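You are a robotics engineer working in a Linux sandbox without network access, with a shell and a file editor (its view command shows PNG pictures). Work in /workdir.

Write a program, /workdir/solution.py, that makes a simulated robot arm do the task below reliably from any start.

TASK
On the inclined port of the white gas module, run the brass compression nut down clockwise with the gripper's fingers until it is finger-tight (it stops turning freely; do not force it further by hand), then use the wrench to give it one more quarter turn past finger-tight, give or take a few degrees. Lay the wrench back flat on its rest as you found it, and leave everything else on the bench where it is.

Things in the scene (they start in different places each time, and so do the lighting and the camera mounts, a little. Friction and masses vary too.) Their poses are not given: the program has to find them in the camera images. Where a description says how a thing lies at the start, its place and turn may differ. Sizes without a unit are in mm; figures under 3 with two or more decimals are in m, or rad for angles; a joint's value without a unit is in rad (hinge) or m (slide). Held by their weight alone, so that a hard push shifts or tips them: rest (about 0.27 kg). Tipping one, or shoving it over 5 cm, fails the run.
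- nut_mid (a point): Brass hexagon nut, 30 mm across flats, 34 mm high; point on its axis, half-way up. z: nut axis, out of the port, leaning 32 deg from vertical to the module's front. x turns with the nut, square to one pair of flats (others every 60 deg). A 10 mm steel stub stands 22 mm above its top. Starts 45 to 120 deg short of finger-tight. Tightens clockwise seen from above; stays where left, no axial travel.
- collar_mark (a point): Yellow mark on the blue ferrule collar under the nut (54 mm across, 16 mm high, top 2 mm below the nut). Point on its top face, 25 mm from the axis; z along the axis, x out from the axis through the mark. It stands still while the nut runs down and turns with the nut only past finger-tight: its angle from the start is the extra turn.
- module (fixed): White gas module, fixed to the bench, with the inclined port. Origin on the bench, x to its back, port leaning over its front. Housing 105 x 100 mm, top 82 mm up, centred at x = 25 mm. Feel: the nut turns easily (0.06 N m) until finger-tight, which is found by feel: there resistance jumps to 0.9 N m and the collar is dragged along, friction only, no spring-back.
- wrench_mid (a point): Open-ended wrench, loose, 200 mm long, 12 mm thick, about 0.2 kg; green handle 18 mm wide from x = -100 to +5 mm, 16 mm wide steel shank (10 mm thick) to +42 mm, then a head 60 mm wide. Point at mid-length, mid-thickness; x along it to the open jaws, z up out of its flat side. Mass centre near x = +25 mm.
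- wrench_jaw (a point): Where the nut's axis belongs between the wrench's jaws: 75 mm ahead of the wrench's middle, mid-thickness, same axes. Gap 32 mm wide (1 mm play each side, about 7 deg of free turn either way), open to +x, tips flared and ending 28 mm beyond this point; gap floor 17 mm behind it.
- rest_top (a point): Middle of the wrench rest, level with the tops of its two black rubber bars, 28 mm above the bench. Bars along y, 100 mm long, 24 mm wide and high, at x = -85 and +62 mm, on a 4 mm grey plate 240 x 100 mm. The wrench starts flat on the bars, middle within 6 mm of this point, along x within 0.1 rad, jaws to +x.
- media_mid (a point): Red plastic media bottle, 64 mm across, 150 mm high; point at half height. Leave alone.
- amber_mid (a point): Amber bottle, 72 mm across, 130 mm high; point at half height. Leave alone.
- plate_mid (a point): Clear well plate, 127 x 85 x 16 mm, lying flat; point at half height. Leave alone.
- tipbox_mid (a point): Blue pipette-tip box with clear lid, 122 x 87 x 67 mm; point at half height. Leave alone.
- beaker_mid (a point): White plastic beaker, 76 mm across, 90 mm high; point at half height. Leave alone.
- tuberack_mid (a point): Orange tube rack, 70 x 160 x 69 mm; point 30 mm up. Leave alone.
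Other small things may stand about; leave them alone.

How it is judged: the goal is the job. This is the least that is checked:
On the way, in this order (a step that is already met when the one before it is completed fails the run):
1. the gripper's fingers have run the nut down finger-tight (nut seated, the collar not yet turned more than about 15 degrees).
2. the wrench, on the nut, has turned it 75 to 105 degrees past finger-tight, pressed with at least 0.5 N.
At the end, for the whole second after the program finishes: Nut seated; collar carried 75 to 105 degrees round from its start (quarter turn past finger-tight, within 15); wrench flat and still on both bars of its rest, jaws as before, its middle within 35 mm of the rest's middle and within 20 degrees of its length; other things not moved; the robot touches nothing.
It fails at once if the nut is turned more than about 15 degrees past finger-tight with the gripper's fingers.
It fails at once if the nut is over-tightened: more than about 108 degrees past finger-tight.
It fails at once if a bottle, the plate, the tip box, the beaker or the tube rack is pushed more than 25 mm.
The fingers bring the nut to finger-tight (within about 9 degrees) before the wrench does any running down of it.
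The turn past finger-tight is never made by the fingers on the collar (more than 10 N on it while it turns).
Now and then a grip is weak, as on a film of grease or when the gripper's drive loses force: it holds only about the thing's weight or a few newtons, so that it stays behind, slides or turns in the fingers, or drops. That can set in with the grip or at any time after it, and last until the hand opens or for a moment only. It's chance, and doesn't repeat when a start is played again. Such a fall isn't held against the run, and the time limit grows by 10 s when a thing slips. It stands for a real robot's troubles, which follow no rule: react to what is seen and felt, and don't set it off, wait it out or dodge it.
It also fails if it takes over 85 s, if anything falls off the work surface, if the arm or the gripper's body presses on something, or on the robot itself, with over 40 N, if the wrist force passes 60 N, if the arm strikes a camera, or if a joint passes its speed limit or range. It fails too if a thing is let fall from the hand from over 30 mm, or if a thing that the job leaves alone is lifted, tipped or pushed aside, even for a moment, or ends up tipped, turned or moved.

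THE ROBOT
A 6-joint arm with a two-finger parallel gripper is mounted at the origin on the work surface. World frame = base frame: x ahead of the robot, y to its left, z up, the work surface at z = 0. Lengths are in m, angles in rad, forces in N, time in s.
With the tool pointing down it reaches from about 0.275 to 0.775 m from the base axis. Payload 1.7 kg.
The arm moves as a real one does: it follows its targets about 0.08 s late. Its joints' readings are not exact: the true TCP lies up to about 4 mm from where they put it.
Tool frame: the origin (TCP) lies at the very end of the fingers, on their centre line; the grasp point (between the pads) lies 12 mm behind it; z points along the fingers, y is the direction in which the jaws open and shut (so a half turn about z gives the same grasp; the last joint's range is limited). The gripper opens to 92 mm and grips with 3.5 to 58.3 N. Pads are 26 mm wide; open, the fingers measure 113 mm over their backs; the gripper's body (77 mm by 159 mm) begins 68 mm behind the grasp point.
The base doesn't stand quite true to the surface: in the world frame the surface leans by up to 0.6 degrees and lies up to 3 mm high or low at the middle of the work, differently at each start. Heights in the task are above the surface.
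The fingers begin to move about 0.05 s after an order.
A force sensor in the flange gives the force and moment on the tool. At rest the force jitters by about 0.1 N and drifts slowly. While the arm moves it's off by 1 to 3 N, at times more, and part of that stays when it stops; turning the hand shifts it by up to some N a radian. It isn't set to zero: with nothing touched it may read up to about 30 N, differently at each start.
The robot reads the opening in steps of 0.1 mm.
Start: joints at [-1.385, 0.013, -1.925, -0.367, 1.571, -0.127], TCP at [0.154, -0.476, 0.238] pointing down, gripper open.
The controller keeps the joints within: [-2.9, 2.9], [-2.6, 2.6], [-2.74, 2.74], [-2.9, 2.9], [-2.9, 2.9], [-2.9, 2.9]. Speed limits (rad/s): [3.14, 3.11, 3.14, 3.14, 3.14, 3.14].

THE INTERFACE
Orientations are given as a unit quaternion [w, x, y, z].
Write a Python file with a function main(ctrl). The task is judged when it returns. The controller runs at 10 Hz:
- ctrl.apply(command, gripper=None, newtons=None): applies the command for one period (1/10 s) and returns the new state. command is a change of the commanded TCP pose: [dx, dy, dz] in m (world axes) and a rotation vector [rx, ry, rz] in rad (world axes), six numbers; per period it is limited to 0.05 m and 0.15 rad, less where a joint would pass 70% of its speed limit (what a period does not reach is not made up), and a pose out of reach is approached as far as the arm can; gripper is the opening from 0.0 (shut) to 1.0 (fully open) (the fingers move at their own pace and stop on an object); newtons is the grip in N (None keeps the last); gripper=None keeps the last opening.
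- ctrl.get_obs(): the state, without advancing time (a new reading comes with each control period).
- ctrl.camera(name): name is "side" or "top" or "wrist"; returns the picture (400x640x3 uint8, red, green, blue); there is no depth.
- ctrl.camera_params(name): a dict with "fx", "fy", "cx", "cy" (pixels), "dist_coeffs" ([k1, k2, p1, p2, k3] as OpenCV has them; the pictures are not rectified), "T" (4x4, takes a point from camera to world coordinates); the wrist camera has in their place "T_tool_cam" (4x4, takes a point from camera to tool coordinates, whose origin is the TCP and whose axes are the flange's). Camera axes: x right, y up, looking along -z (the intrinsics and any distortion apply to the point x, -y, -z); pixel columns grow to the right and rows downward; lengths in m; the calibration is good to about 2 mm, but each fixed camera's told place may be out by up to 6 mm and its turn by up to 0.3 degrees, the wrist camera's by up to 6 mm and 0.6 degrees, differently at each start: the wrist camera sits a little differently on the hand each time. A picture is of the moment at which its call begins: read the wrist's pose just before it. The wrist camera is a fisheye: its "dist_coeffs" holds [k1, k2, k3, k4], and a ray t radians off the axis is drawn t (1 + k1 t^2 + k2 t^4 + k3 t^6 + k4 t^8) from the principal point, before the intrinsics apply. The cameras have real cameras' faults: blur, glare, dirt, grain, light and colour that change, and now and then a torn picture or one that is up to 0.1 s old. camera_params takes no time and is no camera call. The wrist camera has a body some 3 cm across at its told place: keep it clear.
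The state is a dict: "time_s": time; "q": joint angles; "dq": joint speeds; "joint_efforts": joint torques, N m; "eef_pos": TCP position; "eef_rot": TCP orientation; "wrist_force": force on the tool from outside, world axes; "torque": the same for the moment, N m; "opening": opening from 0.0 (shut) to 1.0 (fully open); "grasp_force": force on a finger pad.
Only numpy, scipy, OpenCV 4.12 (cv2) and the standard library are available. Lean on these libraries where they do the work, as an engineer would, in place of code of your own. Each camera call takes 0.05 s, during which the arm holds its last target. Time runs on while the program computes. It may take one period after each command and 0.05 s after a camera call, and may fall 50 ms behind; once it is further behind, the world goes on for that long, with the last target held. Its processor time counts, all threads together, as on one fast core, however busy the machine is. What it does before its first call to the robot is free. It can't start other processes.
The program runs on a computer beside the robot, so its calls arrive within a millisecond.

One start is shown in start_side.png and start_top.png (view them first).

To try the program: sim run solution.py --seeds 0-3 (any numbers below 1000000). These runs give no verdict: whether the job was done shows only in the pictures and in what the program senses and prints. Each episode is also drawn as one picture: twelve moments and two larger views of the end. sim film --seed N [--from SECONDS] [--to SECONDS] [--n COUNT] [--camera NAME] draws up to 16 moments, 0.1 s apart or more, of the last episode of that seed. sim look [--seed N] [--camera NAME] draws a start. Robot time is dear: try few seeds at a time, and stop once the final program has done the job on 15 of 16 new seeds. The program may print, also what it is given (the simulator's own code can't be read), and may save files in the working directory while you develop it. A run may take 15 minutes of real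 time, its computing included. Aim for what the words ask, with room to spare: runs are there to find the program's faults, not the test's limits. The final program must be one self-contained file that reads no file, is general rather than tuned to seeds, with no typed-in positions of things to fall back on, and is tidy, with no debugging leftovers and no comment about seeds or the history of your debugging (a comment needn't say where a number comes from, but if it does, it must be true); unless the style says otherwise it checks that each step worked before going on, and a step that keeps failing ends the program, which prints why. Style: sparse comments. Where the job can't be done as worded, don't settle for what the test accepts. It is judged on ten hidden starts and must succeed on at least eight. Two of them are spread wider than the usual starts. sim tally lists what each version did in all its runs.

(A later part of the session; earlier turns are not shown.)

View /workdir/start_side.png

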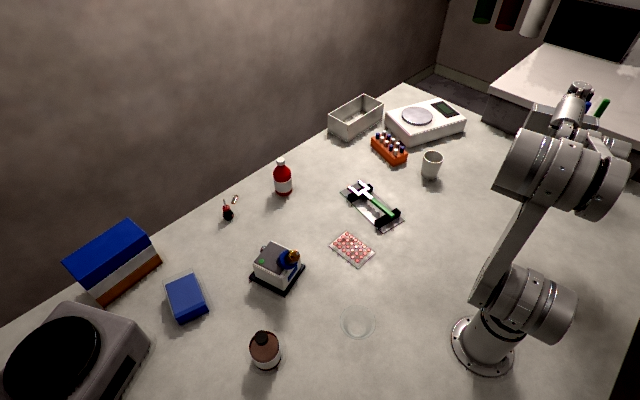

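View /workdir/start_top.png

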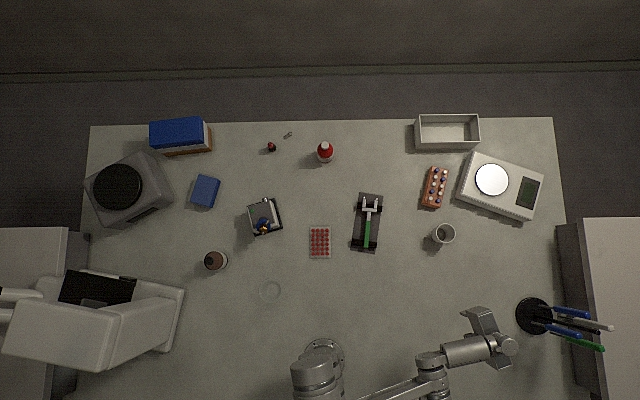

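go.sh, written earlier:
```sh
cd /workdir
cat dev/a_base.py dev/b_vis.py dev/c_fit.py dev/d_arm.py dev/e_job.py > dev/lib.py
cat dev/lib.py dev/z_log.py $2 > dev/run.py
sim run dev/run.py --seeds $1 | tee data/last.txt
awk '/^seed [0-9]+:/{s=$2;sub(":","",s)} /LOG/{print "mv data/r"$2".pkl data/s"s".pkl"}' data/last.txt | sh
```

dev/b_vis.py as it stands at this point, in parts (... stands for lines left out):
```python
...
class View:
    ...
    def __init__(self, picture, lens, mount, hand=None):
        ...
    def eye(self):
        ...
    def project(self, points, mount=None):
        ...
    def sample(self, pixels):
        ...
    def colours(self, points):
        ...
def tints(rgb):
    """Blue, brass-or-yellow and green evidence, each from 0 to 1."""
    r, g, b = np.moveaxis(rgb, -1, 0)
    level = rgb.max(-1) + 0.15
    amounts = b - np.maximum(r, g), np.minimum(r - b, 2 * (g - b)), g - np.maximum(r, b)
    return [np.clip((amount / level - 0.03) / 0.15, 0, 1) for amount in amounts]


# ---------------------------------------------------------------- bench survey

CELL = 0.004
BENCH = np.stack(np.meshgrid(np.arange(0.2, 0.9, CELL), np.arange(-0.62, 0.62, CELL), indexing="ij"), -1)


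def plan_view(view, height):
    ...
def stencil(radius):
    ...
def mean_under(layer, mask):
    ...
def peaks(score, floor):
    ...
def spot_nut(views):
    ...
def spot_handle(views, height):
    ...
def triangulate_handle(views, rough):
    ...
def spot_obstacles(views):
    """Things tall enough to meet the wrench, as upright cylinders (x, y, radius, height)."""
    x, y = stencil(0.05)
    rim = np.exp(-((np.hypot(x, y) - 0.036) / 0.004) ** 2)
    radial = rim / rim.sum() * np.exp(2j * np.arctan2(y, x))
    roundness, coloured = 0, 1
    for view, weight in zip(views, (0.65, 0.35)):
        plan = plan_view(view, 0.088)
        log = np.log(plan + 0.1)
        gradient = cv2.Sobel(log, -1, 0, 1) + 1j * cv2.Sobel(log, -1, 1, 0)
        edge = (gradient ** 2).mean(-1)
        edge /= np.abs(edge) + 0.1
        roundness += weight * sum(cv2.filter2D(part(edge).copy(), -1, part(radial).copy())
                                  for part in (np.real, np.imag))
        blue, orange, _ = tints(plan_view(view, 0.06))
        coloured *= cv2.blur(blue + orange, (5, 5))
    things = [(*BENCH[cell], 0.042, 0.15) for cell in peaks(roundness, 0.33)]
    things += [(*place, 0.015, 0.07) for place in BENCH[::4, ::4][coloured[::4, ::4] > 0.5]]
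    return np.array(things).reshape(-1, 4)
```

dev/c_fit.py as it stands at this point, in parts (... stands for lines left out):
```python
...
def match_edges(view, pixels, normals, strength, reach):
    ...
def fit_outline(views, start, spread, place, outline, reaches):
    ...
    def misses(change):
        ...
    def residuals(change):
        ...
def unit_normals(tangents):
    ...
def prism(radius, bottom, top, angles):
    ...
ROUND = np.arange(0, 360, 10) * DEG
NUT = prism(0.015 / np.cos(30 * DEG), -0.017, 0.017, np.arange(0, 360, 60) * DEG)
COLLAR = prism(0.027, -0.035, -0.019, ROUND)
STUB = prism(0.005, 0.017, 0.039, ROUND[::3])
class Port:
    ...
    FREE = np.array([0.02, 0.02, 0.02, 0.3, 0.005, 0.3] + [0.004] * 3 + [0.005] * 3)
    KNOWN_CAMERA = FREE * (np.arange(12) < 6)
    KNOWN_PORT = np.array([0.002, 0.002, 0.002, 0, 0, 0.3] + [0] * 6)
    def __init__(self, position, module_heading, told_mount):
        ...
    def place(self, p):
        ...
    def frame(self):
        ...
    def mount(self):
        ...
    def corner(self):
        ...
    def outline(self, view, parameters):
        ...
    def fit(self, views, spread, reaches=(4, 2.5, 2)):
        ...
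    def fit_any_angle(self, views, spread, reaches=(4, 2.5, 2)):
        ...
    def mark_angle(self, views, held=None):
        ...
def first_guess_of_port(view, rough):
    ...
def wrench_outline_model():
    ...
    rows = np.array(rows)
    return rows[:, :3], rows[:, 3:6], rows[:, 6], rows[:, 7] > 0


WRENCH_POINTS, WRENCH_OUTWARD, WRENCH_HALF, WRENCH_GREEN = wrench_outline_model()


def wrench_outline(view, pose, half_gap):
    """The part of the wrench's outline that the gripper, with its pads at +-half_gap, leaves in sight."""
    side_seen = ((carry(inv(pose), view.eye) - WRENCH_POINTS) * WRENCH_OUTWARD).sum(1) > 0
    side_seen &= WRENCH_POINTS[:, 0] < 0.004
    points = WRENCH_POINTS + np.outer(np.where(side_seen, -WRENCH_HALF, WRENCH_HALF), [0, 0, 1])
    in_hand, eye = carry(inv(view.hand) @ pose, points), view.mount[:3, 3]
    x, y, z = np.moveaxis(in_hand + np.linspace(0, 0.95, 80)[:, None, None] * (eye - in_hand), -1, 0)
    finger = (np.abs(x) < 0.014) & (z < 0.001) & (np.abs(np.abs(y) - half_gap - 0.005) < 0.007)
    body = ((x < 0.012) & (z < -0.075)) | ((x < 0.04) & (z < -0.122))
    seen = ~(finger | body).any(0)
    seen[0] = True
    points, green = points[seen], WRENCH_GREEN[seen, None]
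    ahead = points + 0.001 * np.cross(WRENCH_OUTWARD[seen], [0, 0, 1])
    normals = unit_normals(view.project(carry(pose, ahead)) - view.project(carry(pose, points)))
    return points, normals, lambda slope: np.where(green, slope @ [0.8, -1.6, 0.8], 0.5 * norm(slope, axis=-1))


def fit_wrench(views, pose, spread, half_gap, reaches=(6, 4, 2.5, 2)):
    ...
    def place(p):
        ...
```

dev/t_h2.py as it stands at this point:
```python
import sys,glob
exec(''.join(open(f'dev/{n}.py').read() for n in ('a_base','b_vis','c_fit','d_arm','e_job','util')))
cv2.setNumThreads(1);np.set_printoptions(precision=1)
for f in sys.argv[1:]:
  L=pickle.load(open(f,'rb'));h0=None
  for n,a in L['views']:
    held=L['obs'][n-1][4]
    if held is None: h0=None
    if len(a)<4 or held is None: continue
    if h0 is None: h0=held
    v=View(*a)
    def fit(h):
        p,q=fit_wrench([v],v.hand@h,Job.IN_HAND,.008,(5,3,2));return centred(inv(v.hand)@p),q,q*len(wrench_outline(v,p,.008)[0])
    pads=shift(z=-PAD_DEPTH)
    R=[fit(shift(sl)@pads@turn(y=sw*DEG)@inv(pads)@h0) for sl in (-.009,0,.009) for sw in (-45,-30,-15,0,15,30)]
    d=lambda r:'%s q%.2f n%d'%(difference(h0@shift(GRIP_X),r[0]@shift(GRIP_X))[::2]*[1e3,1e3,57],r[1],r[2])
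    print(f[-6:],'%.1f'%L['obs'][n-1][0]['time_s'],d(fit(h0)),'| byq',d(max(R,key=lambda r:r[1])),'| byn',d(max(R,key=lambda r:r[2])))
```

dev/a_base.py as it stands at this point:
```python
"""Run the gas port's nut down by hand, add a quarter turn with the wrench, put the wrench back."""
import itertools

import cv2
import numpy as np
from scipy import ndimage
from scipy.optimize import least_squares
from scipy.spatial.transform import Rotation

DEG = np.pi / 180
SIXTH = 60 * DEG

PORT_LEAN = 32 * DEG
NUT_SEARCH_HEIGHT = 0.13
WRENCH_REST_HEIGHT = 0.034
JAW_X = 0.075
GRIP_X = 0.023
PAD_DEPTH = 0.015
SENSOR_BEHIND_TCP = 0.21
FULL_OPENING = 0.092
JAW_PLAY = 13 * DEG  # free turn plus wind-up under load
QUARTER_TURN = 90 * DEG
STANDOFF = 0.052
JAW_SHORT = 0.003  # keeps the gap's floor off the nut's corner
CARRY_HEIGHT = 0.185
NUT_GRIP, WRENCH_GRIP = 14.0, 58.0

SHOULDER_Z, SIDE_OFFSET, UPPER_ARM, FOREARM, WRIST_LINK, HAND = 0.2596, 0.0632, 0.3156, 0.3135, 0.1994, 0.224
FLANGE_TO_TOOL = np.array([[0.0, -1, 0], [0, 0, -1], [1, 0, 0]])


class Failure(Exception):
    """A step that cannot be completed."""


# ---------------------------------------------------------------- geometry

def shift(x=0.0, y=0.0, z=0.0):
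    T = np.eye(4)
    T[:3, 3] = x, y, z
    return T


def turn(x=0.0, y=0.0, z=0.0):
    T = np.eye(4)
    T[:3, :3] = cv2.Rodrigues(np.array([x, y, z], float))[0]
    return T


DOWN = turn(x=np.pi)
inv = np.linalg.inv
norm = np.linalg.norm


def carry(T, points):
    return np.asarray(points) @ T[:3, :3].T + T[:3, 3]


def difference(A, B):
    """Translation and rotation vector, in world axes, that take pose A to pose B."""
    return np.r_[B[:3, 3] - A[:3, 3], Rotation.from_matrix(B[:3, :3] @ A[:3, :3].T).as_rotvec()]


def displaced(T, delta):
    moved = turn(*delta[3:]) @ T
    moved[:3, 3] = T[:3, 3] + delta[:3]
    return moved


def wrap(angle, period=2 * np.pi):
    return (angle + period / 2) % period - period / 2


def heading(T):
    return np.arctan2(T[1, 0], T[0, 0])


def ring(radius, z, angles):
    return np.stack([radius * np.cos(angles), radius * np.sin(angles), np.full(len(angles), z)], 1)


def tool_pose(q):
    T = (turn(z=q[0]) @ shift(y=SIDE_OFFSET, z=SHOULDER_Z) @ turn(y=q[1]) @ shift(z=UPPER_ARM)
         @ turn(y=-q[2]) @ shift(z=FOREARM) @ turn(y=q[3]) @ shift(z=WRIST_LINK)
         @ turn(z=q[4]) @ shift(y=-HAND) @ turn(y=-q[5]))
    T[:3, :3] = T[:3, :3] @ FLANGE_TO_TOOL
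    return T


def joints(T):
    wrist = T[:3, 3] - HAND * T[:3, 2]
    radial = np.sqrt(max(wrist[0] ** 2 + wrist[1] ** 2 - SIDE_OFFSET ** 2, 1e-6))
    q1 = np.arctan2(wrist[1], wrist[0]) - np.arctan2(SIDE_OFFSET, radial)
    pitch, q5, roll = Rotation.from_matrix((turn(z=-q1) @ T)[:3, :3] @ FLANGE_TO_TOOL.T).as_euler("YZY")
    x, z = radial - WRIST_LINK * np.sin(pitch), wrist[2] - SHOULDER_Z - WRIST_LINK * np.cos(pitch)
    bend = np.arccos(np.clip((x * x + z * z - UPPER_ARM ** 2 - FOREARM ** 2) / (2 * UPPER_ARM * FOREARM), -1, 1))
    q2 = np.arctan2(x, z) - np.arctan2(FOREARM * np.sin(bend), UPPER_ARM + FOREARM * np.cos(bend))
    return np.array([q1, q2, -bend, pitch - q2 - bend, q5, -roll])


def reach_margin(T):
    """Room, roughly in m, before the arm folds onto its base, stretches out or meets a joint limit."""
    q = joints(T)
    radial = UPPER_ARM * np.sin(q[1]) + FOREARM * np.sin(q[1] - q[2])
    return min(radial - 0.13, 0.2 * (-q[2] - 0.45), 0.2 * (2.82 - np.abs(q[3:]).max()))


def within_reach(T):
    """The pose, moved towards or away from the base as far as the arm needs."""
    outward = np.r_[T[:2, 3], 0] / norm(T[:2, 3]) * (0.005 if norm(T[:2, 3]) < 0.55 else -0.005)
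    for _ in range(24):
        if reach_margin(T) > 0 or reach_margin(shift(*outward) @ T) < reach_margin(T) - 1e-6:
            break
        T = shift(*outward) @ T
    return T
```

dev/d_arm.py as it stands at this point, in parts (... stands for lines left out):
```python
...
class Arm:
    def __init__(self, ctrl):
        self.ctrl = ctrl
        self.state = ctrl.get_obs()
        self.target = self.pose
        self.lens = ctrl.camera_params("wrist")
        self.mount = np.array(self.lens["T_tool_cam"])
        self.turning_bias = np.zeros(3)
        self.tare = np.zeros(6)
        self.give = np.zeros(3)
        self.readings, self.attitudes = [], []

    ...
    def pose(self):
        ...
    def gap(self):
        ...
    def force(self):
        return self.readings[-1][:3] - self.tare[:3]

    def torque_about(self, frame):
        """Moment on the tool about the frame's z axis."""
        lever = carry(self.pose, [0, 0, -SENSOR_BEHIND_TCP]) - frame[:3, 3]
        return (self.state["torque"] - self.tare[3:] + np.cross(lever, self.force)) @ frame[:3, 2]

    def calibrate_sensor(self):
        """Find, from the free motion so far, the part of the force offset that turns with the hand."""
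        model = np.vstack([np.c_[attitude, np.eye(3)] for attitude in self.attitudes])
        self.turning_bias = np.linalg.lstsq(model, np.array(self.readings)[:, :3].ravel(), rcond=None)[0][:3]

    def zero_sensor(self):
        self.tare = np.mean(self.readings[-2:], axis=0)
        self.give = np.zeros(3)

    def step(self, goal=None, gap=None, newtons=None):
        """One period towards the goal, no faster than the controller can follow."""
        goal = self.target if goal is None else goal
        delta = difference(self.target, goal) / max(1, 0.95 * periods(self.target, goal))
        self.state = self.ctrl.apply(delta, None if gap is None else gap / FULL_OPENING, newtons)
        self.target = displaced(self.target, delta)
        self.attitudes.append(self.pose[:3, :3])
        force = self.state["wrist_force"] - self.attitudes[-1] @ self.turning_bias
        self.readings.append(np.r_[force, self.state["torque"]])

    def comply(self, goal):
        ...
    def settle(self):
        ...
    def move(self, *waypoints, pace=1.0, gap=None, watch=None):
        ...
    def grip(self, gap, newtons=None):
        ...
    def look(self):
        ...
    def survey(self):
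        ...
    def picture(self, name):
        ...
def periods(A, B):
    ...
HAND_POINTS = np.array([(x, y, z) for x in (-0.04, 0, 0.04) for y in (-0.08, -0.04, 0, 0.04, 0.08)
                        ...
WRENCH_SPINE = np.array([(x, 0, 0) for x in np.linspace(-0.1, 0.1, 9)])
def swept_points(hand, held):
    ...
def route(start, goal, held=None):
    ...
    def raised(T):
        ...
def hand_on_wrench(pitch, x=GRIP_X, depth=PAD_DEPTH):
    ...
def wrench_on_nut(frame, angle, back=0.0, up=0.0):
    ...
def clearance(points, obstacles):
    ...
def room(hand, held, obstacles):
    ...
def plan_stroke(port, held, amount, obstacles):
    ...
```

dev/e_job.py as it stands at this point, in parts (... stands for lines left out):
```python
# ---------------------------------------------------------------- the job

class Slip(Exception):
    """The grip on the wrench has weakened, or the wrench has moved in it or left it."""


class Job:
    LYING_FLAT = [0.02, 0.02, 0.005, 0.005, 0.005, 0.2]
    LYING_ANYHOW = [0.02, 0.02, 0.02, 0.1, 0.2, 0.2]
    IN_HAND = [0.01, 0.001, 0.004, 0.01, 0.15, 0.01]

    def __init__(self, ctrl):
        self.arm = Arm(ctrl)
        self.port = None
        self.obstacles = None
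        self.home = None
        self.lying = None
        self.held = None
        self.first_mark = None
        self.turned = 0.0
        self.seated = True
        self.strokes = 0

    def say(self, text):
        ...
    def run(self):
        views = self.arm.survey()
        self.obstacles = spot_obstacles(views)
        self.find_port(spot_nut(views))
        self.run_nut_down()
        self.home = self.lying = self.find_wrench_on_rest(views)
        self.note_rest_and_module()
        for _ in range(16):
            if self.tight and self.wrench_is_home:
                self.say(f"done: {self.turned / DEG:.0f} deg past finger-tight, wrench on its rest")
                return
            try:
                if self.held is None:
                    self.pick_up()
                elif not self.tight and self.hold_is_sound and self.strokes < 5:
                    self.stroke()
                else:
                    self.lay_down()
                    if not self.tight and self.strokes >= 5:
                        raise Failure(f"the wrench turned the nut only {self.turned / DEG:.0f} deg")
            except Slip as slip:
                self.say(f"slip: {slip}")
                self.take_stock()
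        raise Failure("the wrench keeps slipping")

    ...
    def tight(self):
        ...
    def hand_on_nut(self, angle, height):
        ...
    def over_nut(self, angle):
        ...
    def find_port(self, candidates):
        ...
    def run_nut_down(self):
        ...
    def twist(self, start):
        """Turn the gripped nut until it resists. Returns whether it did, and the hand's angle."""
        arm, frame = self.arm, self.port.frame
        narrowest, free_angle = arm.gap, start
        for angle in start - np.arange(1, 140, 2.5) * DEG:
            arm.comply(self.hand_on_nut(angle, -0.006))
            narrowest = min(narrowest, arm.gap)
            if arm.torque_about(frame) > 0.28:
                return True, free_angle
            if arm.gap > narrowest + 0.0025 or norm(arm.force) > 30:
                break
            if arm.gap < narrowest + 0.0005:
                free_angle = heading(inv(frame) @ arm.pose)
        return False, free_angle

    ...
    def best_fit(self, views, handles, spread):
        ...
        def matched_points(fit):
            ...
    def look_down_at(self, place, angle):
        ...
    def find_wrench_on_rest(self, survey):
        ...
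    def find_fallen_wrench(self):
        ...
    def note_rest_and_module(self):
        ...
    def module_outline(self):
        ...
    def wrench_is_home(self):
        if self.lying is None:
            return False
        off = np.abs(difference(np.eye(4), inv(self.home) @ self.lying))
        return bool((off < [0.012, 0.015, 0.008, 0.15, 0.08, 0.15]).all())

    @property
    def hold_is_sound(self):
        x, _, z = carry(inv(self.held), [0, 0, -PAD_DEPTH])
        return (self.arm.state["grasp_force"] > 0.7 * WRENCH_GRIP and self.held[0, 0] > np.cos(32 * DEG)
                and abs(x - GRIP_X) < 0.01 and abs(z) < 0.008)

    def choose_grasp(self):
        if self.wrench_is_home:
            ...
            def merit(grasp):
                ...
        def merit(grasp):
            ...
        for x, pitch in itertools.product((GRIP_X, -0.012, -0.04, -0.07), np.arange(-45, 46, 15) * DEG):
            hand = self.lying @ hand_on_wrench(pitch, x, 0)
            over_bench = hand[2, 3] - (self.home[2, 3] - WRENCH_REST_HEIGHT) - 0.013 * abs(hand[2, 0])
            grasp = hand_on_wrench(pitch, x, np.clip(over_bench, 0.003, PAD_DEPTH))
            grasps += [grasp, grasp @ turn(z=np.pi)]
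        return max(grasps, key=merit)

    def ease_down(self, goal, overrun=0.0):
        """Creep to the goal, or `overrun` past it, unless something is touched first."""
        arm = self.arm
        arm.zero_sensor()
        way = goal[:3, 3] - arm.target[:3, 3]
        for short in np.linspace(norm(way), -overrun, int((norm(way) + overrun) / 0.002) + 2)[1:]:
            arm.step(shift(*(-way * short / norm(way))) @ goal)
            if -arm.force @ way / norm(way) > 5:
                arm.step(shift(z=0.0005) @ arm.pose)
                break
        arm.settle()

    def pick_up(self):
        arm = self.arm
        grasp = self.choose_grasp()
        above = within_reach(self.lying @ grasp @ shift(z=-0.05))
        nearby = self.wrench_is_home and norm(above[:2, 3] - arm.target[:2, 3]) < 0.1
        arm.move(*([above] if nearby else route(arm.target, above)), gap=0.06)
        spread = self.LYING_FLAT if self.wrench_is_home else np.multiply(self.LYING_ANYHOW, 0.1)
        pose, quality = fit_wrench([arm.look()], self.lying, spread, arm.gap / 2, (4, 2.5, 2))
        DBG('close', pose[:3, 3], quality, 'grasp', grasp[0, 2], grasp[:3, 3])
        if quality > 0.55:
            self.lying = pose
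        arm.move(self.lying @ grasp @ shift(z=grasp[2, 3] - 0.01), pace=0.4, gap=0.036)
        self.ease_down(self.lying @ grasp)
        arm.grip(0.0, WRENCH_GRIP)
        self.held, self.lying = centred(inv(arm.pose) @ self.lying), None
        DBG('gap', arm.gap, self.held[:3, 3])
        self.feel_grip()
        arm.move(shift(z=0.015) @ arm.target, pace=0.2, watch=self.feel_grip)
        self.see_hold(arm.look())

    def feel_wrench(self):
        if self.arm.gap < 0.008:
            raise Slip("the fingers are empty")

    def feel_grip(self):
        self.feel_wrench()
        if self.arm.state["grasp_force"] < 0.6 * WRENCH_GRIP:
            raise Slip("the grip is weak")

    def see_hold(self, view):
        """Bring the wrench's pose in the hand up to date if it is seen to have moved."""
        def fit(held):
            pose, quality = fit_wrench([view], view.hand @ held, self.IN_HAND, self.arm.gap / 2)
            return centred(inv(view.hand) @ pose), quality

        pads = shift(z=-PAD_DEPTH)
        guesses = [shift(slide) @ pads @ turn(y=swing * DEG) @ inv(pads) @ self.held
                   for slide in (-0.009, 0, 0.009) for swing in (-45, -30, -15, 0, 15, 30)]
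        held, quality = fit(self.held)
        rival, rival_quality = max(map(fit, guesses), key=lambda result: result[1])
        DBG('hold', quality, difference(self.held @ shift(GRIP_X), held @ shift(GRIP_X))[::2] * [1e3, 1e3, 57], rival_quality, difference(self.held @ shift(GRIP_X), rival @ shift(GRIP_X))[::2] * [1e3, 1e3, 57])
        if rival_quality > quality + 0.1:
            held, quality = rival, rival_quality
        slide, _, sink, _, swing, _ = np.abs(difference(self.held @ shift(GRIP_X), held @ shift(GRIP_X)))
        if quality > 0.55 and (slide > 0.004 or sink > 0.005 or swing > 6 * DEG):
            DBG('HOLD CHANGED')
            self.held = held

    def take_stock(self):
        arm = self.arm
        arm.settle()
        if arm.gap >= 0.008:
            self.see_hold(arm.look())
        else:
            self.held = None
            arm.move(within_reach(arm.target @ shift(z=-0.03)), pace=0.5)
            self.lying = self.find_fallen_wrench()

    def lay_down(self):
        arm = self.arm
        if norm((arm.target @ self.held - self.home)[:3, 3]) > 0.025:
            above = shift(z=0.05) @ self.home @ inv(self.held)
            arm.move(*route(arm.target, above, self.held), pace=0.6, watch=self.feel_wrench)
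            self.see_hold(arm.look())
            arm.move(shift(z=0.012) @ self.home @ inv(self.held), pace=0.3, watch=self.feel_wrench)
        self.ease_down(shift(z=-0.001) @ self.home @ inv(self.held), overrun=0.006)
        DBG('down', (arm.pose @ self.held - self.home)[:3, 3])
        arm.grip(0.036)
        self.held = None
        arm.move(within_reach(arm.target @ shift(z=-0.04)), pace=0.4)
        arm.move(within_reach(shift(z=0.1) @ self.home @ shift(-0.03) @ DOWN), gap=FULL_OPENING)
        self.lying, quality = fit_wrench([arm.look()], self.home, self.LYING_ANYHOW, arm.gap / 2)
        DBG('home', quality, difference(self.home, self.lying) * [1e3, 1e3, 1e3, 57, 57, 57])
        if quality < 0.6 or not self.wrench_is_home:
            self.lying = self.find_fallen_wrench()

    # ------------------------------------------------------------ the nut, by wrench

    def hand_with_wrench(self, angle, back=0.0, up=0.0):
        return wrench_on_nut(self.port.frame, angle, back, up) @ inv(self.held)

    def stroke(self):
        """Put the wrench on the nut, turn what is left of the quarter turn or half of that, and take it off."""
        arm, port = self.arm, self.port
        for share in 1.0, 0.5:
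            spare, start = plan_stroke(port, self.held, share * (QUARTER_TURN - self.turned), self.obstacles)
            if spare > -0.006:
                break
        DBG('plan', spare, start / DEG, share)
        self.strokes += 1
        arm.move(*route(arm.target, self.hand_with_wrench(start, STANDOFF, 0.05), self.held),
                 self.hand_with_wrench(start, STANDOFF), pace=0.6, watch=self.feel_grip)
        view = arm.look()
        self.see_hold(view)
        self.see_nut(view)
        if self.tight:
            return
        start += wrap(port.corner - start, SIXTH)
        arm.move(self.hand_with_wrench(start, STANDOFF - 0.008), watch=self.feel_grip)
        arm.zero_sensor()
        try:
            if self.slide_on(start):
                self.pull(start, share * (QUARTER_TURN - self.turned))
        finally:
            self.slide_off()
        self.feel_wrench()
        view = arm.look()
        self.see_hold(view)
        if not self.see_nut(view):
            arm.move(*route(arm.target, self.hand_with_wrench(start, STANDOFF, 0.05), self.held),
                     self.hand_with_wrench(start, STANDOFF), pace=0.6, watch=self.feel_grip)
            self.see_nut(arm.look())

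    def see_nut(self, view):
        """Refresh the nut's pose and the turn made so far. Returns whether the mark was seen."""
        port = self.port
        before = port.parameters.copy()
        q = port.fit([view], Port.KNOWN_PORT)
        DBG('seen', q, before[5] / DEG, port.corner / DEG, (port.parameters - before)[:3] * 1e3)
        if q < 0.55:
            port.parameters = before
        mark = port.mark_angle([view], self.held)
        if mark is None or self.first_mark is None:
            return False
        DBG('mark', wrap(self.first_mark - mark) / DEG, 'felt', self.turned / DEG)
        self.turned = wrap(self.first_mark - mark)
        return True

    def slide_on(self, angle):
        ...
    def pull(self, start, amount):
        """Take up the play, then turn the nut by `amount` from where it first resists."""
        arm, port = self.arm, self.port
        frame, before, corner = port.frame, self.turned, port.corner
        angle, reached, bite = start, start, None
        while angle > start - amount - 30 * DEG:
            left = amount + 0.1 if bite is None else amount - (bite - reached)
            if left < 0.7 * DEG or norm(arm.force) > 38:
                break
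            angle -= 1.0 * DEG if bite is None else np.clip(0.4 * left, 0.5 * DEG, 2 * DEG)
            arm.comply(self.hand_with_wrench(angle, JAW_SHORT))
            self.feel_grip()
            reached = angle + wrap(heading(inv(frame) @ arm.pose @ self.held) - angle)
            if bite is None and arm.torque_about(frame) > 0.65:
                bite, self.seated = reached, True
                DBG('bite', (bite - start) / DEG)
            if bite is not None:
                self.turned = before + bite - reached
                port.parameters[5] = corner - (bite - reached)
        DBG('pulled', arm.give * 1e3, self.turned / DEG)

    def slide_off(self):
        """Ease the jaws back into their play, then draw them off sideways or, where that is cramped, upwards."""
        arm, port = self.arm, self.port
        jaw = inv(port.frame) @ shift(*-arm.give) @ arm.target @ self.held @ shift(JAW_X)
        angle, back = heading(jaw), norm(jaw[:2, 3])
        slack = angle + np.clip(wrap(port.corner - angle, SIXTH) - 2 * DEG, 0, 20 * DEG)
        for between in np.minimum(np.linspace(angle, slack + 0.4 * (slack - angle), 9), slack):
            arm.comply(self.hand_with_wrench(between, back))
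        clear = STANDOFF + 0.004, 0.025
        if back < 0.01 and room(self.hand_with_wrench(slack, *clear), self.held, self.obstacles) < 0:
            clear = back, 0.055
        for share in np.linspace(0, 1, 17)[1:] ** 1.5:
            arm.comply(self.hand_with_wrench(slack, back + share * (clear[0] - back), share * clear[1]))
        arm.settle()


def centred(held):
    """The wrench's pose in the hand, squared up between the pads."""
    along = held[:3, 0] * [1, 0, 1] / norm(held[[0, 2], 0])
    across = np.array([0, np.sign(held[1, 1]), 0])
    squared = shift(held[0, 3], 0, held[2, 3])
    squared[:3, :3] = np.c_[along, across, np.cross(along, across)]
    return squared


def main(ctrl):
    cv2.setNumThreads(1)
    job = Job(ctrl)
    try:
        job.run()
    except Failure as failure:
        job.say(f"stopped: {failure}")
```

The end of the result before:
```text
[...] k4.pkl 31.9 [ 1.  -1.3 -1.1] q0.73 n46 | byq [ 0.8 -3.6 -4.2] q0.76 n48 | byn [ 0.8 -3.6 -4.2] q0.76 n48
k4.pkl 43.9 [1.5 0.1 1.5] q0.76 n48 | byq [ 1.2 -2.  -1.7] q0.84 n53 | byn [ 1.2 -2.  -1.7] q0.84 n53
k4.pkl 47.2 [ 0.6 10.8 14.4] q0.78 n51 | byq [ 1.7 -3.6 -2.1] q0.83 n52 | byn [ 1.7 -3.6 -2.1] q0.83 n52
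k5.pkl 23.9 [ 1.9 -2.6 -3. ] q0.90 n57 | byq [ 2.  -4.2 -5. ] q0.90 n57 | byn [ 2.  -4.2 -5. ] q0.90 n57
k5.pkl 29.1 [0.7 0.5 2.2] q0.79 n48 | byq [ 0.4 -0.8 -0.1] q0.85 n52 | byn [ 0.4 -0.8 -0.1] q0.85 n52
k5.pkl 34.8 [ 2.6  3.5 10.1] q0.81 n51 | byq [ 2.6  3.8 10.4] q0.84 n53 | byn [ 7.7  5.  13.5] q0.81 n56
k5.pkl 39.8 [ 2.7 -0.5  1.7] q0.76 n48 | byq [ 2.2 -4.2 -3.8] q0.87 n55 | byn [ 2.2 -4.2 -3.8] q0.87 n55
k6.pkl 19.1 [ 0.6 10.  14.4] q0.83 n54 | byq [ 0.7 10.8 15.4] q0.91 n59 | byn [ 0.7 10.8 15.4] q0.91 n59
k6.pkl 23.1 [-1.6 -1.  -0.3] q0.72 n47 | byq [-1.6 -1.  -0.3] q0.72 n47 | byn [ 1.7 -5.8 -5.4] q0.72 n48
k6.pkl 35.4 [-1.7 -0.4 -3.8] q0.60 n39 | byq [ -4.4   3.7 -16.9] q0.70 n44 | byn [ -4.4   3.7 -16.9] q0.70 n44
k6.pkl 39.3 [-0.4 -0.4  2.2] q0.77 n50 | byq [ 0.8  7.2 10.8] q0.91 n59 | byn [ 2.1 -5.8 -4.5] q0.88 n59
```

```bash
cd /workdir; python3 - <<'E'
exec(open('dev/ed.py').read())
ed('b_vis',
("# ---------------------------------------------------------------- bench survey",'''def edge_field(rgb, faint):
    """Two layers that code each edge's direction, whatever its polarity or its contrast above `faint`."""
    log = np.log(rgb + 0.1)
    edge = ((cv2.Sobel(log, -1, 0, 1) + 1j * cv2.Sobel(log, -1, 1, 0)) ** 2).mean(-1)
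    edge /= np.abs(edge) + faint
    return np.dstack([edge.real, edge.imag])


# ---------------------------------------------------------------- bench survey'''),
(("        plan = plan_view(view, 0.088)","        blue, orange"),'''        layers = cv2.split(edge_field(plan_view(view, 0.088), 0.1))
        roundness += weight * sum(cv2.filter2D(layer, -1, kernel) for layer, kernel in zip(layers, radial))
'''),
("radial = rim / rim.sum() * np.exp(2j * np.arctan2(y, x))","radial = [rim / rim.sum() * wave(2 * np.arctan2(y, x)) for wave in (np.cos, np.sin)]"))
s=open('dev/c_fit.py').read()
s+='''class Hold:
    """How the wrench looked when it was gripped, to tell later whether it has moved in the fingers."""

    def __init__(self, view, held):
        self.first = held
        x, y = np.meshgrid(np.arange(-0.102, 0.106, 0.001), np.arange(-0.033, 0.0335, 0.001))
        head = (x > 0.039) & ((x < 0.061) | (np.abs(y) > 0.013))
        spots = np.stack([x, y, np.full(x.shape, 0.005)], -1)[head | ((x <= 0.039) & (np.abs(y) < 0.005))]
        spots = carry(held, spots)
        spots = spots[~hidden_by_hand(view, spots, 0.008)]
        edges = self.edges_at(view, spots[None])[0]
        strongest = np.argsort(-norm(edges, axis=1))[:700]
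        self.spots, self.edges = spots[strongest], edges[strongest]

    @staticmethod
    def edges_at(view, spots):
        pixels = view.project(carry(view.hand, spots)).astype(np.float32)
        return cv2.remap(edge_field(view.image, 0.5), pixels, None, cv2.INTER_LINEAR)

    def locate(self, view, held):
        """The wrench's pose in the hand: `held`, unless another matches clearly better."""
        def motion(slide, sink, swing):
            return shift(slide, 0, sink - PAD_DEPTH) @ turn(y=swing) @ shift(z=PAD_DEPTH)

        def match(motions):
            edges = self.edges_at(view, np.array([carry(T, self.spots) for T in motions]))
            return (edges * self.edges).sum((1, 2)) / (self.edges ** 2).sum()

        best = np.zeros(3)
        for steps, counts in ([0.0015, 0.005, 4 * DEG], (9, 1, 14)), ([0.0005, 0.002, 1.5 * DEG], (3, 3, 3)):
            tries = best + steps * np.array(list(itertools.product(*(range(-n, n + 1) for n in counts))))
            scores = match([motion(*t) for t in tries]) - np.abs(tries) @ [2, 6, 0.05]
            best = tries[scores.argmax()]
        DBG('hold', match([held @ inv(self.first)]), scores.max(), best * [1e3, 1e3, 57.3])
        return motion(*best) @ self.first if scores.max() > 1.2 * match([held @ inv(self.first)])[0] + 0.03 else held


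'''
open('dev/c_fit.py','w').write(s)
ed('c_fit',(("    in_hand, eye =","    seen[0]"),"    seen = ~hidden_by_hand(view, carry(inv(view.hand) @ pose, points), half_gap)\n"),
("def wrench_outline(view",'''def hidden_by_hand(view, points, half_gap):
    """Which points, given in the tool frame, the gripper hides with its pads at +-half_gap."""
    x, y, z = np.moveaxis(points + np.linspace(0, 0.95, 60)[:, None, None] * (view.mount[:3, 3] - points), -1, 0)
    finger = (np.abs(x) < 0.014) & (z < 0.001) & (np.abs(np.abs(y) - half_gap - 0.005) < 0.007)
    return (finger | ((x < 0.004) & (z < -0.08)) | ((x < 0.038) & (z < -0.122))).any(0)


def wrench_outline(view'''),
("that the gripper, with its pads at +-half_gap, leaves in sight","that the gripper leaves in sight"))
E
cat > dev/t_h2.py <<'E'
import sys,glob
exec(''.join(open(f'dev/{n}.py').read() for n in ('a_base','b_vis','c_fit','d_arm','e_job','util')))
cv2.setNumThreads(1);np.set_printoptions(precision=2)
def DBG(*a): print(*a,end=' ')
for f in sys.argv[1:]:
  L=pickle.load(open(f,'rb'));H=None
  for n,a in L['views']:
    held=L['obs'][n-1][4]
    if held is None: H=None
    if len(a)<4 or held is None: continue
    v=View(*a)
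    if H is None: H=Hold(v,held);continue
    t=time.time();h=H.locate(v,H.first);print(f[-6:],'%.1f'%L['obs'][n-1][0]['time_s'],h is not H.first,round(time.time()-t,2))
E
python3 dev/t_h2.py data/keep/k?.pkl
```

```text
hold [0.46] 0.4600569283730465 [0.5 0.  1.5] k1.pkl 23.0 False 0.69
hold [0.46] 0.4830080142021179 [0.5 0.  0. ] k1.pkl 34.6 False 0.41
hold [0.67] 0.7582025866508484 [1. 0. 0.] k1.pkl 38.9 False 0.43
hold [0.65] 0.6623126075036007 [0.  0.  1.5] k2.pkl 24.0 False 0.7
hold [0.21] 0.6872806779422336 [ -0.5   0.  -26.5] k2.pkl 35.4 True 0.46
hold [0.19] 0.5048669818275692 [ -2.5   0.  -25.5] k2.pkl 39.0 True 0.43
hold [0.18] 0.6332066090934994 [ -1.    0.  -25.5] k2.pkl 43.2 True 0.42
hold [0.5] 0.49704862446917647 [0.5 0.  3. ] k3.pkl 23.3 False 0.65
hold [0.5] 0.4967378079891205 [0. 0. 0.] k3.pkl 35.1 False 0.39
hold [0.69] 0.7057657644516903 [ 0.   0.  -1.5] k3.pkl 39.3 False 0.39
hold [0.65] 0.6472401022911072 [0. 0. 0.] k4.pkl 31.9 False 0.39
hold [0.64] 0.647880124092102 [0.5 0.  0. ] k4.pkl 43.9 False 0.4
hold [0.71] 0.7421385586901955 [ 0.5  0.  -1. ] k4.pkl 47.2 False 0.49
hold [0.48] 0.47568076848983765 [0. 0. 0.] k5.pkl 29.1 False 0.38
hold [0.55] 0.5485976741082149 [ 0.   0.  -1.5] k5.pkl 34.8 False 0.44
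hold [0.56] 0.557723907209106 [0.5 0.  1.5] k5.pkl 39.8 False 0.54
hold [0.7] 0.7048174142837524 [0. 0. 0.] k6.pkl 23.1 False 0.4
hold [0.72] 0.7564598198345432 [ 0.   0.  -2.5] k6.pkl 35.4 False 0.6
hold [0.66] 0.6780755326516109 [ 0.   0.  -1.5] k6.pkl 39.3 False 0.5
```

```bash
cd /workdir; python3 - <<'E'
exec(open('dev/ed.py').read())
ed('a_base',("QUARTER_TURN =","WIND_UP = 3 * DEG  # hand travel between feeling the nut resist and the collar moving\nQUARTER_TURN ="),
("JAW_PLAY = 13 * DEG  # free turn plus wind-up under load","LOST_MOTION = 16 * DEG  # the jaws' play and the wind-up together"),
("14.0, 58.0","16.0, 58.0"),
('''    """A step that cannot be completed."""
''','''    """A step that cannot be completed."""


class Mishap(Exception):
    """A slip or a bump, after which the job takes stock and goes on."""
'''))
ed('c_fit',('''`held`, unless another matches clearly better."""''','''`held`, unless another matches clearly better; and its match."""'''),
(("        DBG('hold', match",None),'''        kept = match([held @ inv(self.first)])[0]
        DBG('hold', kept, scores.max(), best * [1e3, 1e3, 57.3])
        return (motion(*best) @ self.first, scores.max()) if scores.max() > 1.2 * kept + 0.03 else (held, kept)


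'''))
ed('d_arm',("JAW_PLAY","LOST_MOTION"),
("        self.turning_bias = np.zeros(3)\n","        self.bias = None\n"),
('(self.state["torque"] - self.tare[3:]','(self.readings[-1][3:] - self.tare[3:]'),
(("    def calibrate_sensor","    def zero_sensor"),'''    @staticmethod
    def bias_terms(attitude):
        """Sensor offsets fixed in the hand and in the world, and the moment of the hand's weight."""
        offset = np.c_[attitude, np.eye(3)]
        return block_diag(offset, np.c_[offset, np.cross(attitude.T, [0, 0, 1]).T])

    def calibrate_sensor(self):
        """Fit the force sensor's offsets to the free motion so far."""
        terms = np.vstack([self.bias_terms(attitude) for attitude in self.attitudes])
        self.bias = np.linalg.lstsq(terms, np.ravel(self.readings), rcond=0.01)[0]
        self.step()

'''),
('''        force = self.state["wrist_force"] - self.attitudes[-1] @ self.turning_bias
        self.readings.append(np.r_[force, self.state["torque"]])
''','''        offset = 0 if self.bias is None else self.bias_terms(self.attitudes[-1]) @ self.bias
        self.readings.append(np.r_[self.state["wrist_force"], self.state["torque"]] - offset)
'''),
("            if watch:\n",'''            if self.bias is not None and norm(self.readings[-1][:3]) > 25:
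                self.step(shift(*0.0002 * self.readings[-1][:3]) @ self.pose)
                raise Mishap("the hand ran into something")
            if watch:
'''))
ed('a_base',("from scipy.optimize","from scipy.linalg import block_diag\nfrom scipy.optimize"))
ed('e_job',(("class Slip","class Job"),""),
('''            except Slip as slip:
                self.say(f"slip: {slip}")''','''            except Mishap as mishap:
                self.say(mishap)'''),("raise Slip","raise Mishap"),
("except Failure as failure","except (Failure, Mishap) as failure"),
("    IN_HAND = [0.01, 0.001, 0.004, 0.01, 0.15, 0.01]\n",""),
("        self.held = None\n        self.first_mark","        self.held = None\n        self.hold = None\n        self.hold_is_known = False\n        self.taken_from = None\n        self.first_mark"),
("narrowest, free_angle = arm.gap, start","narrowest, free_angle, torques = arm.gap, start, [0.04] * 3"),
('''            if arm.torque_about(frame) > 0.28:
''','''            torques.append(arm.torque_about(frame))
            if torques[-1] > min(torques[-4] + 0.2, 0.4):
'''),
("        self.held, self.lying = centred(inv(arm.pose) @ self.lying), None\n","        self.held = centred(inv(arm.pose) @ self.lying)\n        self.hold, self.hold_is_known = Hold(arm.look(), self.held), True\n        self.taken_from, self.lying = self.lying, None\n"),
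(('''        """Bring the wrench's pose''',"    def take_stock"),'''        self.held, match = self.hold.locate(view, self.held)
        self.hold_is_known = match > 0.28

'''),
(("    def ease_down","    def pick_up"),'''    def creep(self, way, distance):
        """Move slowly along `way` until the distance is covered or something is touched."""
        arm = self.arm
        arm.zero_sensor()
        start = arm.target
        for gone in np.linspace(0, distance, int(distance / 0.002) + 2)[1:]:
            arm.step(shift(*way * gone) @ start)
            if -arm.force @ way > 5:
                arm.step(shift(*-0.0005 * way) @ arm.pose)
                break
        arm.settle()

'''),
('''        arm.move(self.lying @ grasp @ shift(z=grasp[2, 3] - 0.01), pace=0.4, gap=0.036)
        self.ease_down(self.lying @ grasp)
''','''        last_bit = 0.012 - grasp[2, 3]
        arm.move(self.lying @ grasp @ shift(z=-last_bit), pace=0.4, gap=0.036)
        self.creep(arm.target[:3, 2], last_bit)
'''),
(("    def lay_down","    # ----"),'''    def lay_down(self):
        """Put the wrench on its rest, or straight back if the grip failed as it was lifted."""
        arm = self.arm
        wrench = arm.target @ self.held
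        not_carried = norm((wrench - self.taken_from)[:2, 3]) < 0.03
        place = self.taken_from if not_carried and not self.grip_is_firm else self.home
        goal = place @ inv(self.held)
        if norm((wrench - place)[:2, 3]) > 0.03 or norm(difference(wrench, place)[3:]) > 0.5:
            arm.move(*route(arm.target, shift(z=0.07) @ goal, self.held), pace=0.6, watch=self.feel_wrench)
            self.see_hold(arm.look())
            goal = place @ inv(self.held)
        height = np.clip(arm.target[2, 3] - goal[2, 3], 0.002, 0.012 if self.hold_is_known else 0.07)
        arm.move(shift(z=height) @ goal, pace=0.25, watch=self.feel_wrench)
        self.creep(np.array([0, 0, -1.0]), height + (0.006 if self.grip_is_firm else 0))
        DBG('down', (arm.pose @ self.held - place)[:3, 3])
        arm.grip(0.036)
        self.held, self.lying = None, place
        arm.move(within_reach(arm.target @ shift(z=-0.04)), pace=0.4)
        if self.wrench_is_home:
            arm.move(within_reach(shift(z=0.1) @ place @ shift(-0.03) @ DOWN), gap=FULL_OPENING)
        self.lying, quality = fit_wrench([arm.look()], place, self.JUST_LAID, arm.gap / 2)
        DBG('home', quality, difference(place, self.lying) * [1e3, 1e3, 1e3, 57, 57, 57])
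        if quality < 0.65:
            self.lying = self.find_fallen_wrench()

'''),
("    LYING_ANYHOW =","    JUST_LAID = [0.01, 0.01, 0.003, 0.02, 0.05, 0.1]\n    LYING_ANYHOW ="),
('''    @property
    def hold_is_sound''','''    @property
    def grip_is_firm(self):
        return self.arm.state["grasp_force"] > 0.6 * WRENCH_GRIP

    @property
    def hold_is_sound'''),
('self.arm.state["grasp_force"] > 0.7 * WRENCH_GRIP and','self.grip_is_firm and self.hold_is_known and'),
('if self.arm.state["grasp_force"] < 0.6 * WRENCH_GRIP:','if not self.grip_is_firm:'),
("        if self.tight:\n            return\n","        if self.tight or not self.hold_is_sound:\n            return\n"),
("        self.turned = wrap(self.first_mark - mark)\n",'''        backed_off = wrap(port.corner - before[5] + wrap(self.first_mark - mark) - self.turned, SIXTH)
        DBG('backed off', backed_off / DEG)
        if q >= 0.55 and backed_off > 7 * DEG:
            self.seated = False
        self.turned = wrap(self.first_mark - mark)
'''),
(("        angle, reached, bite =","def centred"),'''        angle, reached, bite = start, start, None
        amount = max(amount, 0)
        while reached > start - amount - 23 * DEG and norm(arm.force) < 35:
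            left = np.inf if bite is None else amount - (bite - reached)
            if left < 0.7 * DEG:
                break
            angle -= 1.0 * DEG if bite is None else np.clip(0.4 * left, 0.5 * DEG, 2 * DEG)
            arm.comply(self.hand_with_wrench(angle, JAW_SHORT))
            self.feel_grip()
            reached = angle + wrap(heading(inv(frame) @ arm.pose @ self.held) - angle)
            if arm.torque_about(frame) > 0.6:
                if bite is None:
                    bite, self.seated = reached - WIND_UP, True
                    DBG('bite', (bite - start) / DEG)
                self.turned = before + max(bite - reached, 0)
                port.parameters[5] = corner - (self.turned - before)
        DBG('pulled', arm.give * 1e3, self.turned / DEG)

    def slide_off(self):
        """Unload the jaws and draw them off, sideways or, where that is cramped, upwards."""
        arm, frame = self.arm, self.port.frame
        jaw = inv(frame) @ shift(*-arm.give) @ arm.target @ self.held @ shift(JAW_X)
        angle, back = heading(jaw), norm(jaw[:2, 3])
        # The nut wedges between the jaws, so turning back any further would unscrew it.
        for _ in range(8):
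            if arm.torque_about(frame) < 0.3:
                break
            angle += 0.6 * DEG
            arm.comply(self.hand_with_wrench(angle, back))
        loose, clear = np.array([back + 0.01, 0]), np.array([STANDOFF + 0.004, 0.025])
        if back < 0.01 and room(self.hand_with_wrench(angle, *clear), self.held, self.obstacles) < 0:
            clear = np.array([loose[0], 0.055])
        for station in [*np.linspace([back, 0], loose, 7), *np.linspace(loose, clear, 14)]:
            arm.comply(self.hand_with_wrench(angle, *station))
        arm.settle()


'''))
E
sh dev/go.sh 7-10 | grep -v -e "\] port" -e close -e "\] gap"
```

```text
seed 7: stopped at 47.55 s: the arm or the gripper's body pressed on something with over 40 N (arm forearm on plate_c1) (47.55 s, 2.23 s of it while the program computed)
  peaks (forces smoothed over 0.04 s; joint_speed as a share of its limit): {'wrist_N': 39.46, 'joint_speed': 0.51}
  printed:
      5.9 s  nut at [ 0.508 -0.26   0.126], outline match 0.91
       [13.0] felt -119.26743697600742
       [13.0] seen 0.9436619718309859 -120.45386270348327 [ 0.5075 -0.2602  0.1263] 5.759586531581287
     13.1 s  finger-tight after 84 deg
       [14.9] wrench [(array([0.6592, 0.1181, 0.0347]), np.float64(1.0)), (array([0.5638, 0.1049, 0.0317]), np.float64(0.48))]
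       [19.9] hold 0.87929004 0.8792900443077087 [0. 0. 0.]
       [19.9] plan 0.012039713093437245 -60.45386270348329 1.0
       [23.8] hold 0.6001103 0.6001102924346924 [0. 0. 0.]
       [23.8] seen 0.9705882352941176 -120.45386270348327 -120.11841128434693 [-0.1075 -2.3017  0.9917]
       [24.7] insert
       [26.9] on [-0.8067  2.122   0.6871] [0. 0. 0.] [ 1.04    0.1295 -0.453 ]
       [28.5] bite -18.31767179946511
       [33.3] pulled [-4.6132 -1.4464 -1.8154] 90.09715803995662
       [36.1] hold 0.14935255 0.48302753192076453 [ 7.      0.     -6.5005]
       [36.1] seen 0.7478260869565218 -210.21556932430357 -210.80956724256285 [-2.36    1.9253  0.8042]
     36.7 s  the hand ran into something
       [36.9] hold 0.49359462 0.48263727451585653 [ 6.5     0.     -9.5007]
     37.6 s  the hand ran into something
       [37.8] hold 0.32854664 0.4811838313264011 [  6.       0.     -18.5014]
     38.6 s  the hand ran into something
       [38.8] hold 0.37393206 0.42622014244730483 [  6.       0.     -25.5019]
     39.5 s  the hand ran into something
       [39.7] hold 0.25010785 0.35713357181242134 [  4.       2.     -29.0021]
     40.5 s  the hand ran into something
       [40.8] hold 0.13867429 0.3055827183745825 [  2.      9.    -41.003]
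       [46.4] hold 0.28533986 0.5313166424853262 [  4.5      3.     -59.0043]
    LOG 140651
seed 8: ran (52.34 s, 1.74 s of it while the program computed)
  peaks (forces smoothed over 0.04 s; joint_speed as a share of its limit): {'wrist_N': 34.57, 'joint_speed': 0.53}
  printed:
      6.9 s  nut at [0.526 0.259 0.126], outline match 0.90
       [14.9] felt -76.08928621224885
       [14.9] seen 0.9436619718309859 -75.75775953455312 [0.5257 0.2589 0.1253] 5.480333851262195
     15.1 s  finger-tight after 102 deg
       [17.0] wrench [(array([ 0.6304, -0.2104,  0.0326]), np.float64(1.0)), (array([ 0.5351, -0.1976,  0.0293]), np.float64(0.46))]
       [22.0] hold 0.8354069 0.8354068994522095 [0. 0. 0.]
       [22.0] plan 0.012116913273165365 164.24224046544686 1.0
       [27.6] hold 0.6117166 0.6197031543023067 [0.     0.     1.5001]
       [27.6] seen 0.9320388349514563 -75.75775953455312 -75.60775199486943 [-3.4128 -0.5684  2.3557]
       [27.6] mark -0.9999999999999887 felt 0.0
       [27.6] backed off -0.849992460316302
       [28.6] insert
       [30.8] on [ 2.7539 -1.0206  0.3955] [0. 0. 0.] [ 0.2068 -0.0979  0.5055]
       [32.3] bite -17.220921600542844
       [37.1] pulled [ 0.4311  6.817  -2.6681] 89.91825429805603
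       [39.8] hold 0.15272543 0.42528930426858785 [ 6.      0.     -9.5007]
       [39.8] seen 0.7168141592920354 -166.52600629292542 -166.97440593224616 [1.2414 1.7952 2.0659]
     40.3 s  the hand ran into something
       [40.5] hold 0.4501666 0.4771232431751747 [ 5.5     0.     -5.0004]
     41.4 s  the hand ran into something
       [41.6] hold 0.1686174 0.41696686922181087 [  2.5      0.     -24.0018]
     42.5 s  the hand ran into something
       [42.7] hold 0.2802703 0.4983868783293174 [  1.       3.     -31.0023]
       [46.0] hold 0.5299951 0.4898806683918071 [  0.5      4.     -31.5023]
       [48.5] down [ 0.0011 -0.0008  0.0027]
       [50.9] home 1.0 [ 2.6334 -0.9521  0.5006  0.3321  0.2149  0.2515]
     50.9 s  done: 90 deg past finger-tight, wrench on its rest
    LOG 035704
seed 9: ran (56.95 s, 4.25 s of it while the program computed)
  peaks (forces smoothed over 0.04 s; joint_speed as a share of its limit): {'wrist_N': 53.56, 'joint_speed': 0.41}
  printed:
      5.7 s  nut at [ 0.483 -0.299  0.127], outline match 0.89
       [11.7] felt -85.47349586924219
       [11.7] seen 0.927536231884058 -86.62249066076008 [ 0.4833 -0.2993  0.1269] 5.323254218582705
     11.8 s  finger-tight after 59 deg
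       [14.0] wrench [(array([0.5715, 0.2442, 0.0297]), np.float64(1.0)), (array([0.4768, 0.2296, 0.0266]), np.float64(0.46))]
     18.4 s  the grip is weak
       [18.6] hold 0.913312 0.9305343434578853 [ 0.      0.     -1.5001]
       [20.1] down [ 0.0007 -0.0001  0.0027]
       [22.1] home 0.9857142857142858 [ 1.2572  0.3618  0.2792  0.3257 -0.6137 -0.2722]
       [26.7] hold 0.89018244 0.8901824355125427 [0. 0. 0.]
       [26.7] plan 0.0024116376031157968 33.3775093392399 1.0
       [31.6] hold 0.4834827 0.48348268866539 [0. 0. 0.]
       [31.6] seen 0.8118811881188119 -86.62249066076008 -86.49272153691625 [0.7903 0.8861 2.1243]
       [31.6] mark 0.0 felt 0.0
       [31.6] backed off 0.12976912384382205
       [32.5] insert
       [34.7] on [-2.0772 -1.8101  0.5458] [0. 0. 0.] [ 0.2952 -0.0557 -0.5936]
       [36.2] bite -17.241052143897715
       [40.9] pulled [ 0.9874 -4.5757 -0.0225] 89.42761563254075
       [43.6] hold 0.14706084 0.356462071994947 [ 5.5     0.     -9.0007]
       [43.6] seen 0.7256637168141593 -175.920337169457 -175.33426755595104 [-1.8497 -2.047   0.6982]
     44.2 s  the hand ran into something
       [44.4] hold 0.36638853 0.36713117962965736 [ 5.      0.     -6.5005]
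     45.2 s  the hand ran into something
       [45.4] hold 0.24225073 0.37524957330139763 [  4.       0.     -16.0012]
     46.0 s  the hand ran into something
       [46.2] hold 0.34795707 0.3703871117344726 [  3.       0.     -16.0012]
     47.0 s  the hand ran into something
       [47.1] hold 0.22222959 0.3411648364718471 [  2.       0.     -21.5016]
     47.8 s  the hand ran into something
       [48.0] hold 0.35320225 0.3684050828549751 [  0.5      2.     -21.0015]
     48.7 s  the hand ran into something
       [48.9] hold 0.28524175 0.35177663768332856 [  0.       0.     -22.5017]
     49.7 s  the hand ran into something
       [49.9] hold 0.17868021 0.2832505282439761 [  0.5     2.    -26.502]
     50.6 s  the hand ran into something
       [50.8] hold 0.26405758 0.28133803427662957 [ -0.5      2.     -28.0021]
     51.5 s  the hand ran into something
       [51.6] hold 0.22659442 0.311300670229745 [ -3.5      3.     -25.5019]
     52.4 s  the hand ran into something
       [52.6] hold 0.29447857 0.29910041862728187 [ -4.5     3.    -27.002]
     53.3 s  the hand ran into something
       [53.5] hold 0.29314008 0.31389974554161293 [ -3.       0.     -31.0023]
     54.1 s  the hand ran into something
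       [54.3] hold 0.26638928 0.31612566787006446 [ -5.      3.    -27.002]
     55.0 s  the hand ran into something
       [55.2] hold 0.25364664 0.27863833438027336 [ -6.5      5.     -24.0018]
     55.2 s  stopped: the wrench keeps slipping
    LOG 194130
seed 10: ran (50.11 s, 1.96 s of it while the program computed)
  peaks (forces smoothed over 0.04 s; joint_speed as a share of its limit): {'wrist_N': 37.33, 'joint_speed': 0.51}
  printed:
      7.1 s  nut at [0.596 0.212 0.128], outline match 0.87
       [13.0] felt -15.110269326108686
       [13.0] seen 0.927536231884058 -17.242701190467514 [0.5954 0.2123 0.1288] 5.480333851262195
     13.2 s  finger-tight after 64 deg
       [15.2] wrench [(array([ 0.5936, -0.2575,  0.0333]), np.float64(1.0)), (array([ 0.4997, -0.279 ,  0.0294]), np.float64(0.46))]
       [19.9] hold 0.90434766 0.9043476581573486 [0. 0. 0.]
       [19.9] plan 0.012168747515356812 162.7572988095325 1.0
       [24.6] hold 0.73928916 0.7392891645431519 [0. 0. 0.]
       [24.6] seen 0.8775510204081632 -17.242701190467514 -16.413026018777934 [-2.6782  1.2913  0.4065]
       [24.6] mark -0.9999999999999887 felt 0.0
       [24.6] backed off -0.17032482831041001
       [25.6] insert
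       [27.8] on [ 2.9575 -1.0483  0.4972] [0. 0. 0.] [ 0.3481 -0.46    0.6479]
       [29.3] bite -17.261086668336457
       [34.1] pulled [ 1.2501  6.0836 -2.1274] 89.93824501396325
       [36.8] hold 0.19815195 0.6173710294531528 [  7.       2.     -10.5008]
       [36.8] seen 0.7614678899082569 -107.35127103274118 -106.30590813404571 [2.4022 0.803  1.3981]
       [36.8] mark 90.0 felt 89.93824501396325
       [36.8] backed off 1.1071178847322183
     37.4 s  the hand ran into something
       [37.6] hold 0.6246631 0.619340395224322 [ 7.      0.     -9.5007]
     38.5 s  the hand ran into something
       [38.7] hold 0.2537055 0.5258115197232692 [  3.5      0.     -29.5022]
     39.4 s  the hand ran into something
       [39.6] hold 0.5171892 0.49316562957456733 [  3.5      2.     -29.0021]
     40.5 s  the hand ran into something
       [40.7] hold 0.28271544 0.32095711390180043 [  3.       2.     -36.0027]
       [43.8] hold 0.3434723 0.47459181561295766 [  2.       5.     -32.0024]
       [46.4] down [ 0.0005 -0.0005  0.0016]
       [48.7] home 0.9428571428571428 [ 0.0007  0.4426 -0.6517 -0.1259 -0.1904 -0.1849]
     48.7 s  done: 90 deg past finger-tight, wrench on its rest
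    LOG 789343
seed 7 drawn, picture: /workdir/pics/film_13_7.png
seed 8 drawn, picture: /workdir/pics/film_13_8.png
seed 9 drawn, picture: /workdir/pics/film_13_9.png
seed 10 drawn, picture: /workdir/pics/film_13_10.png
4 run
```

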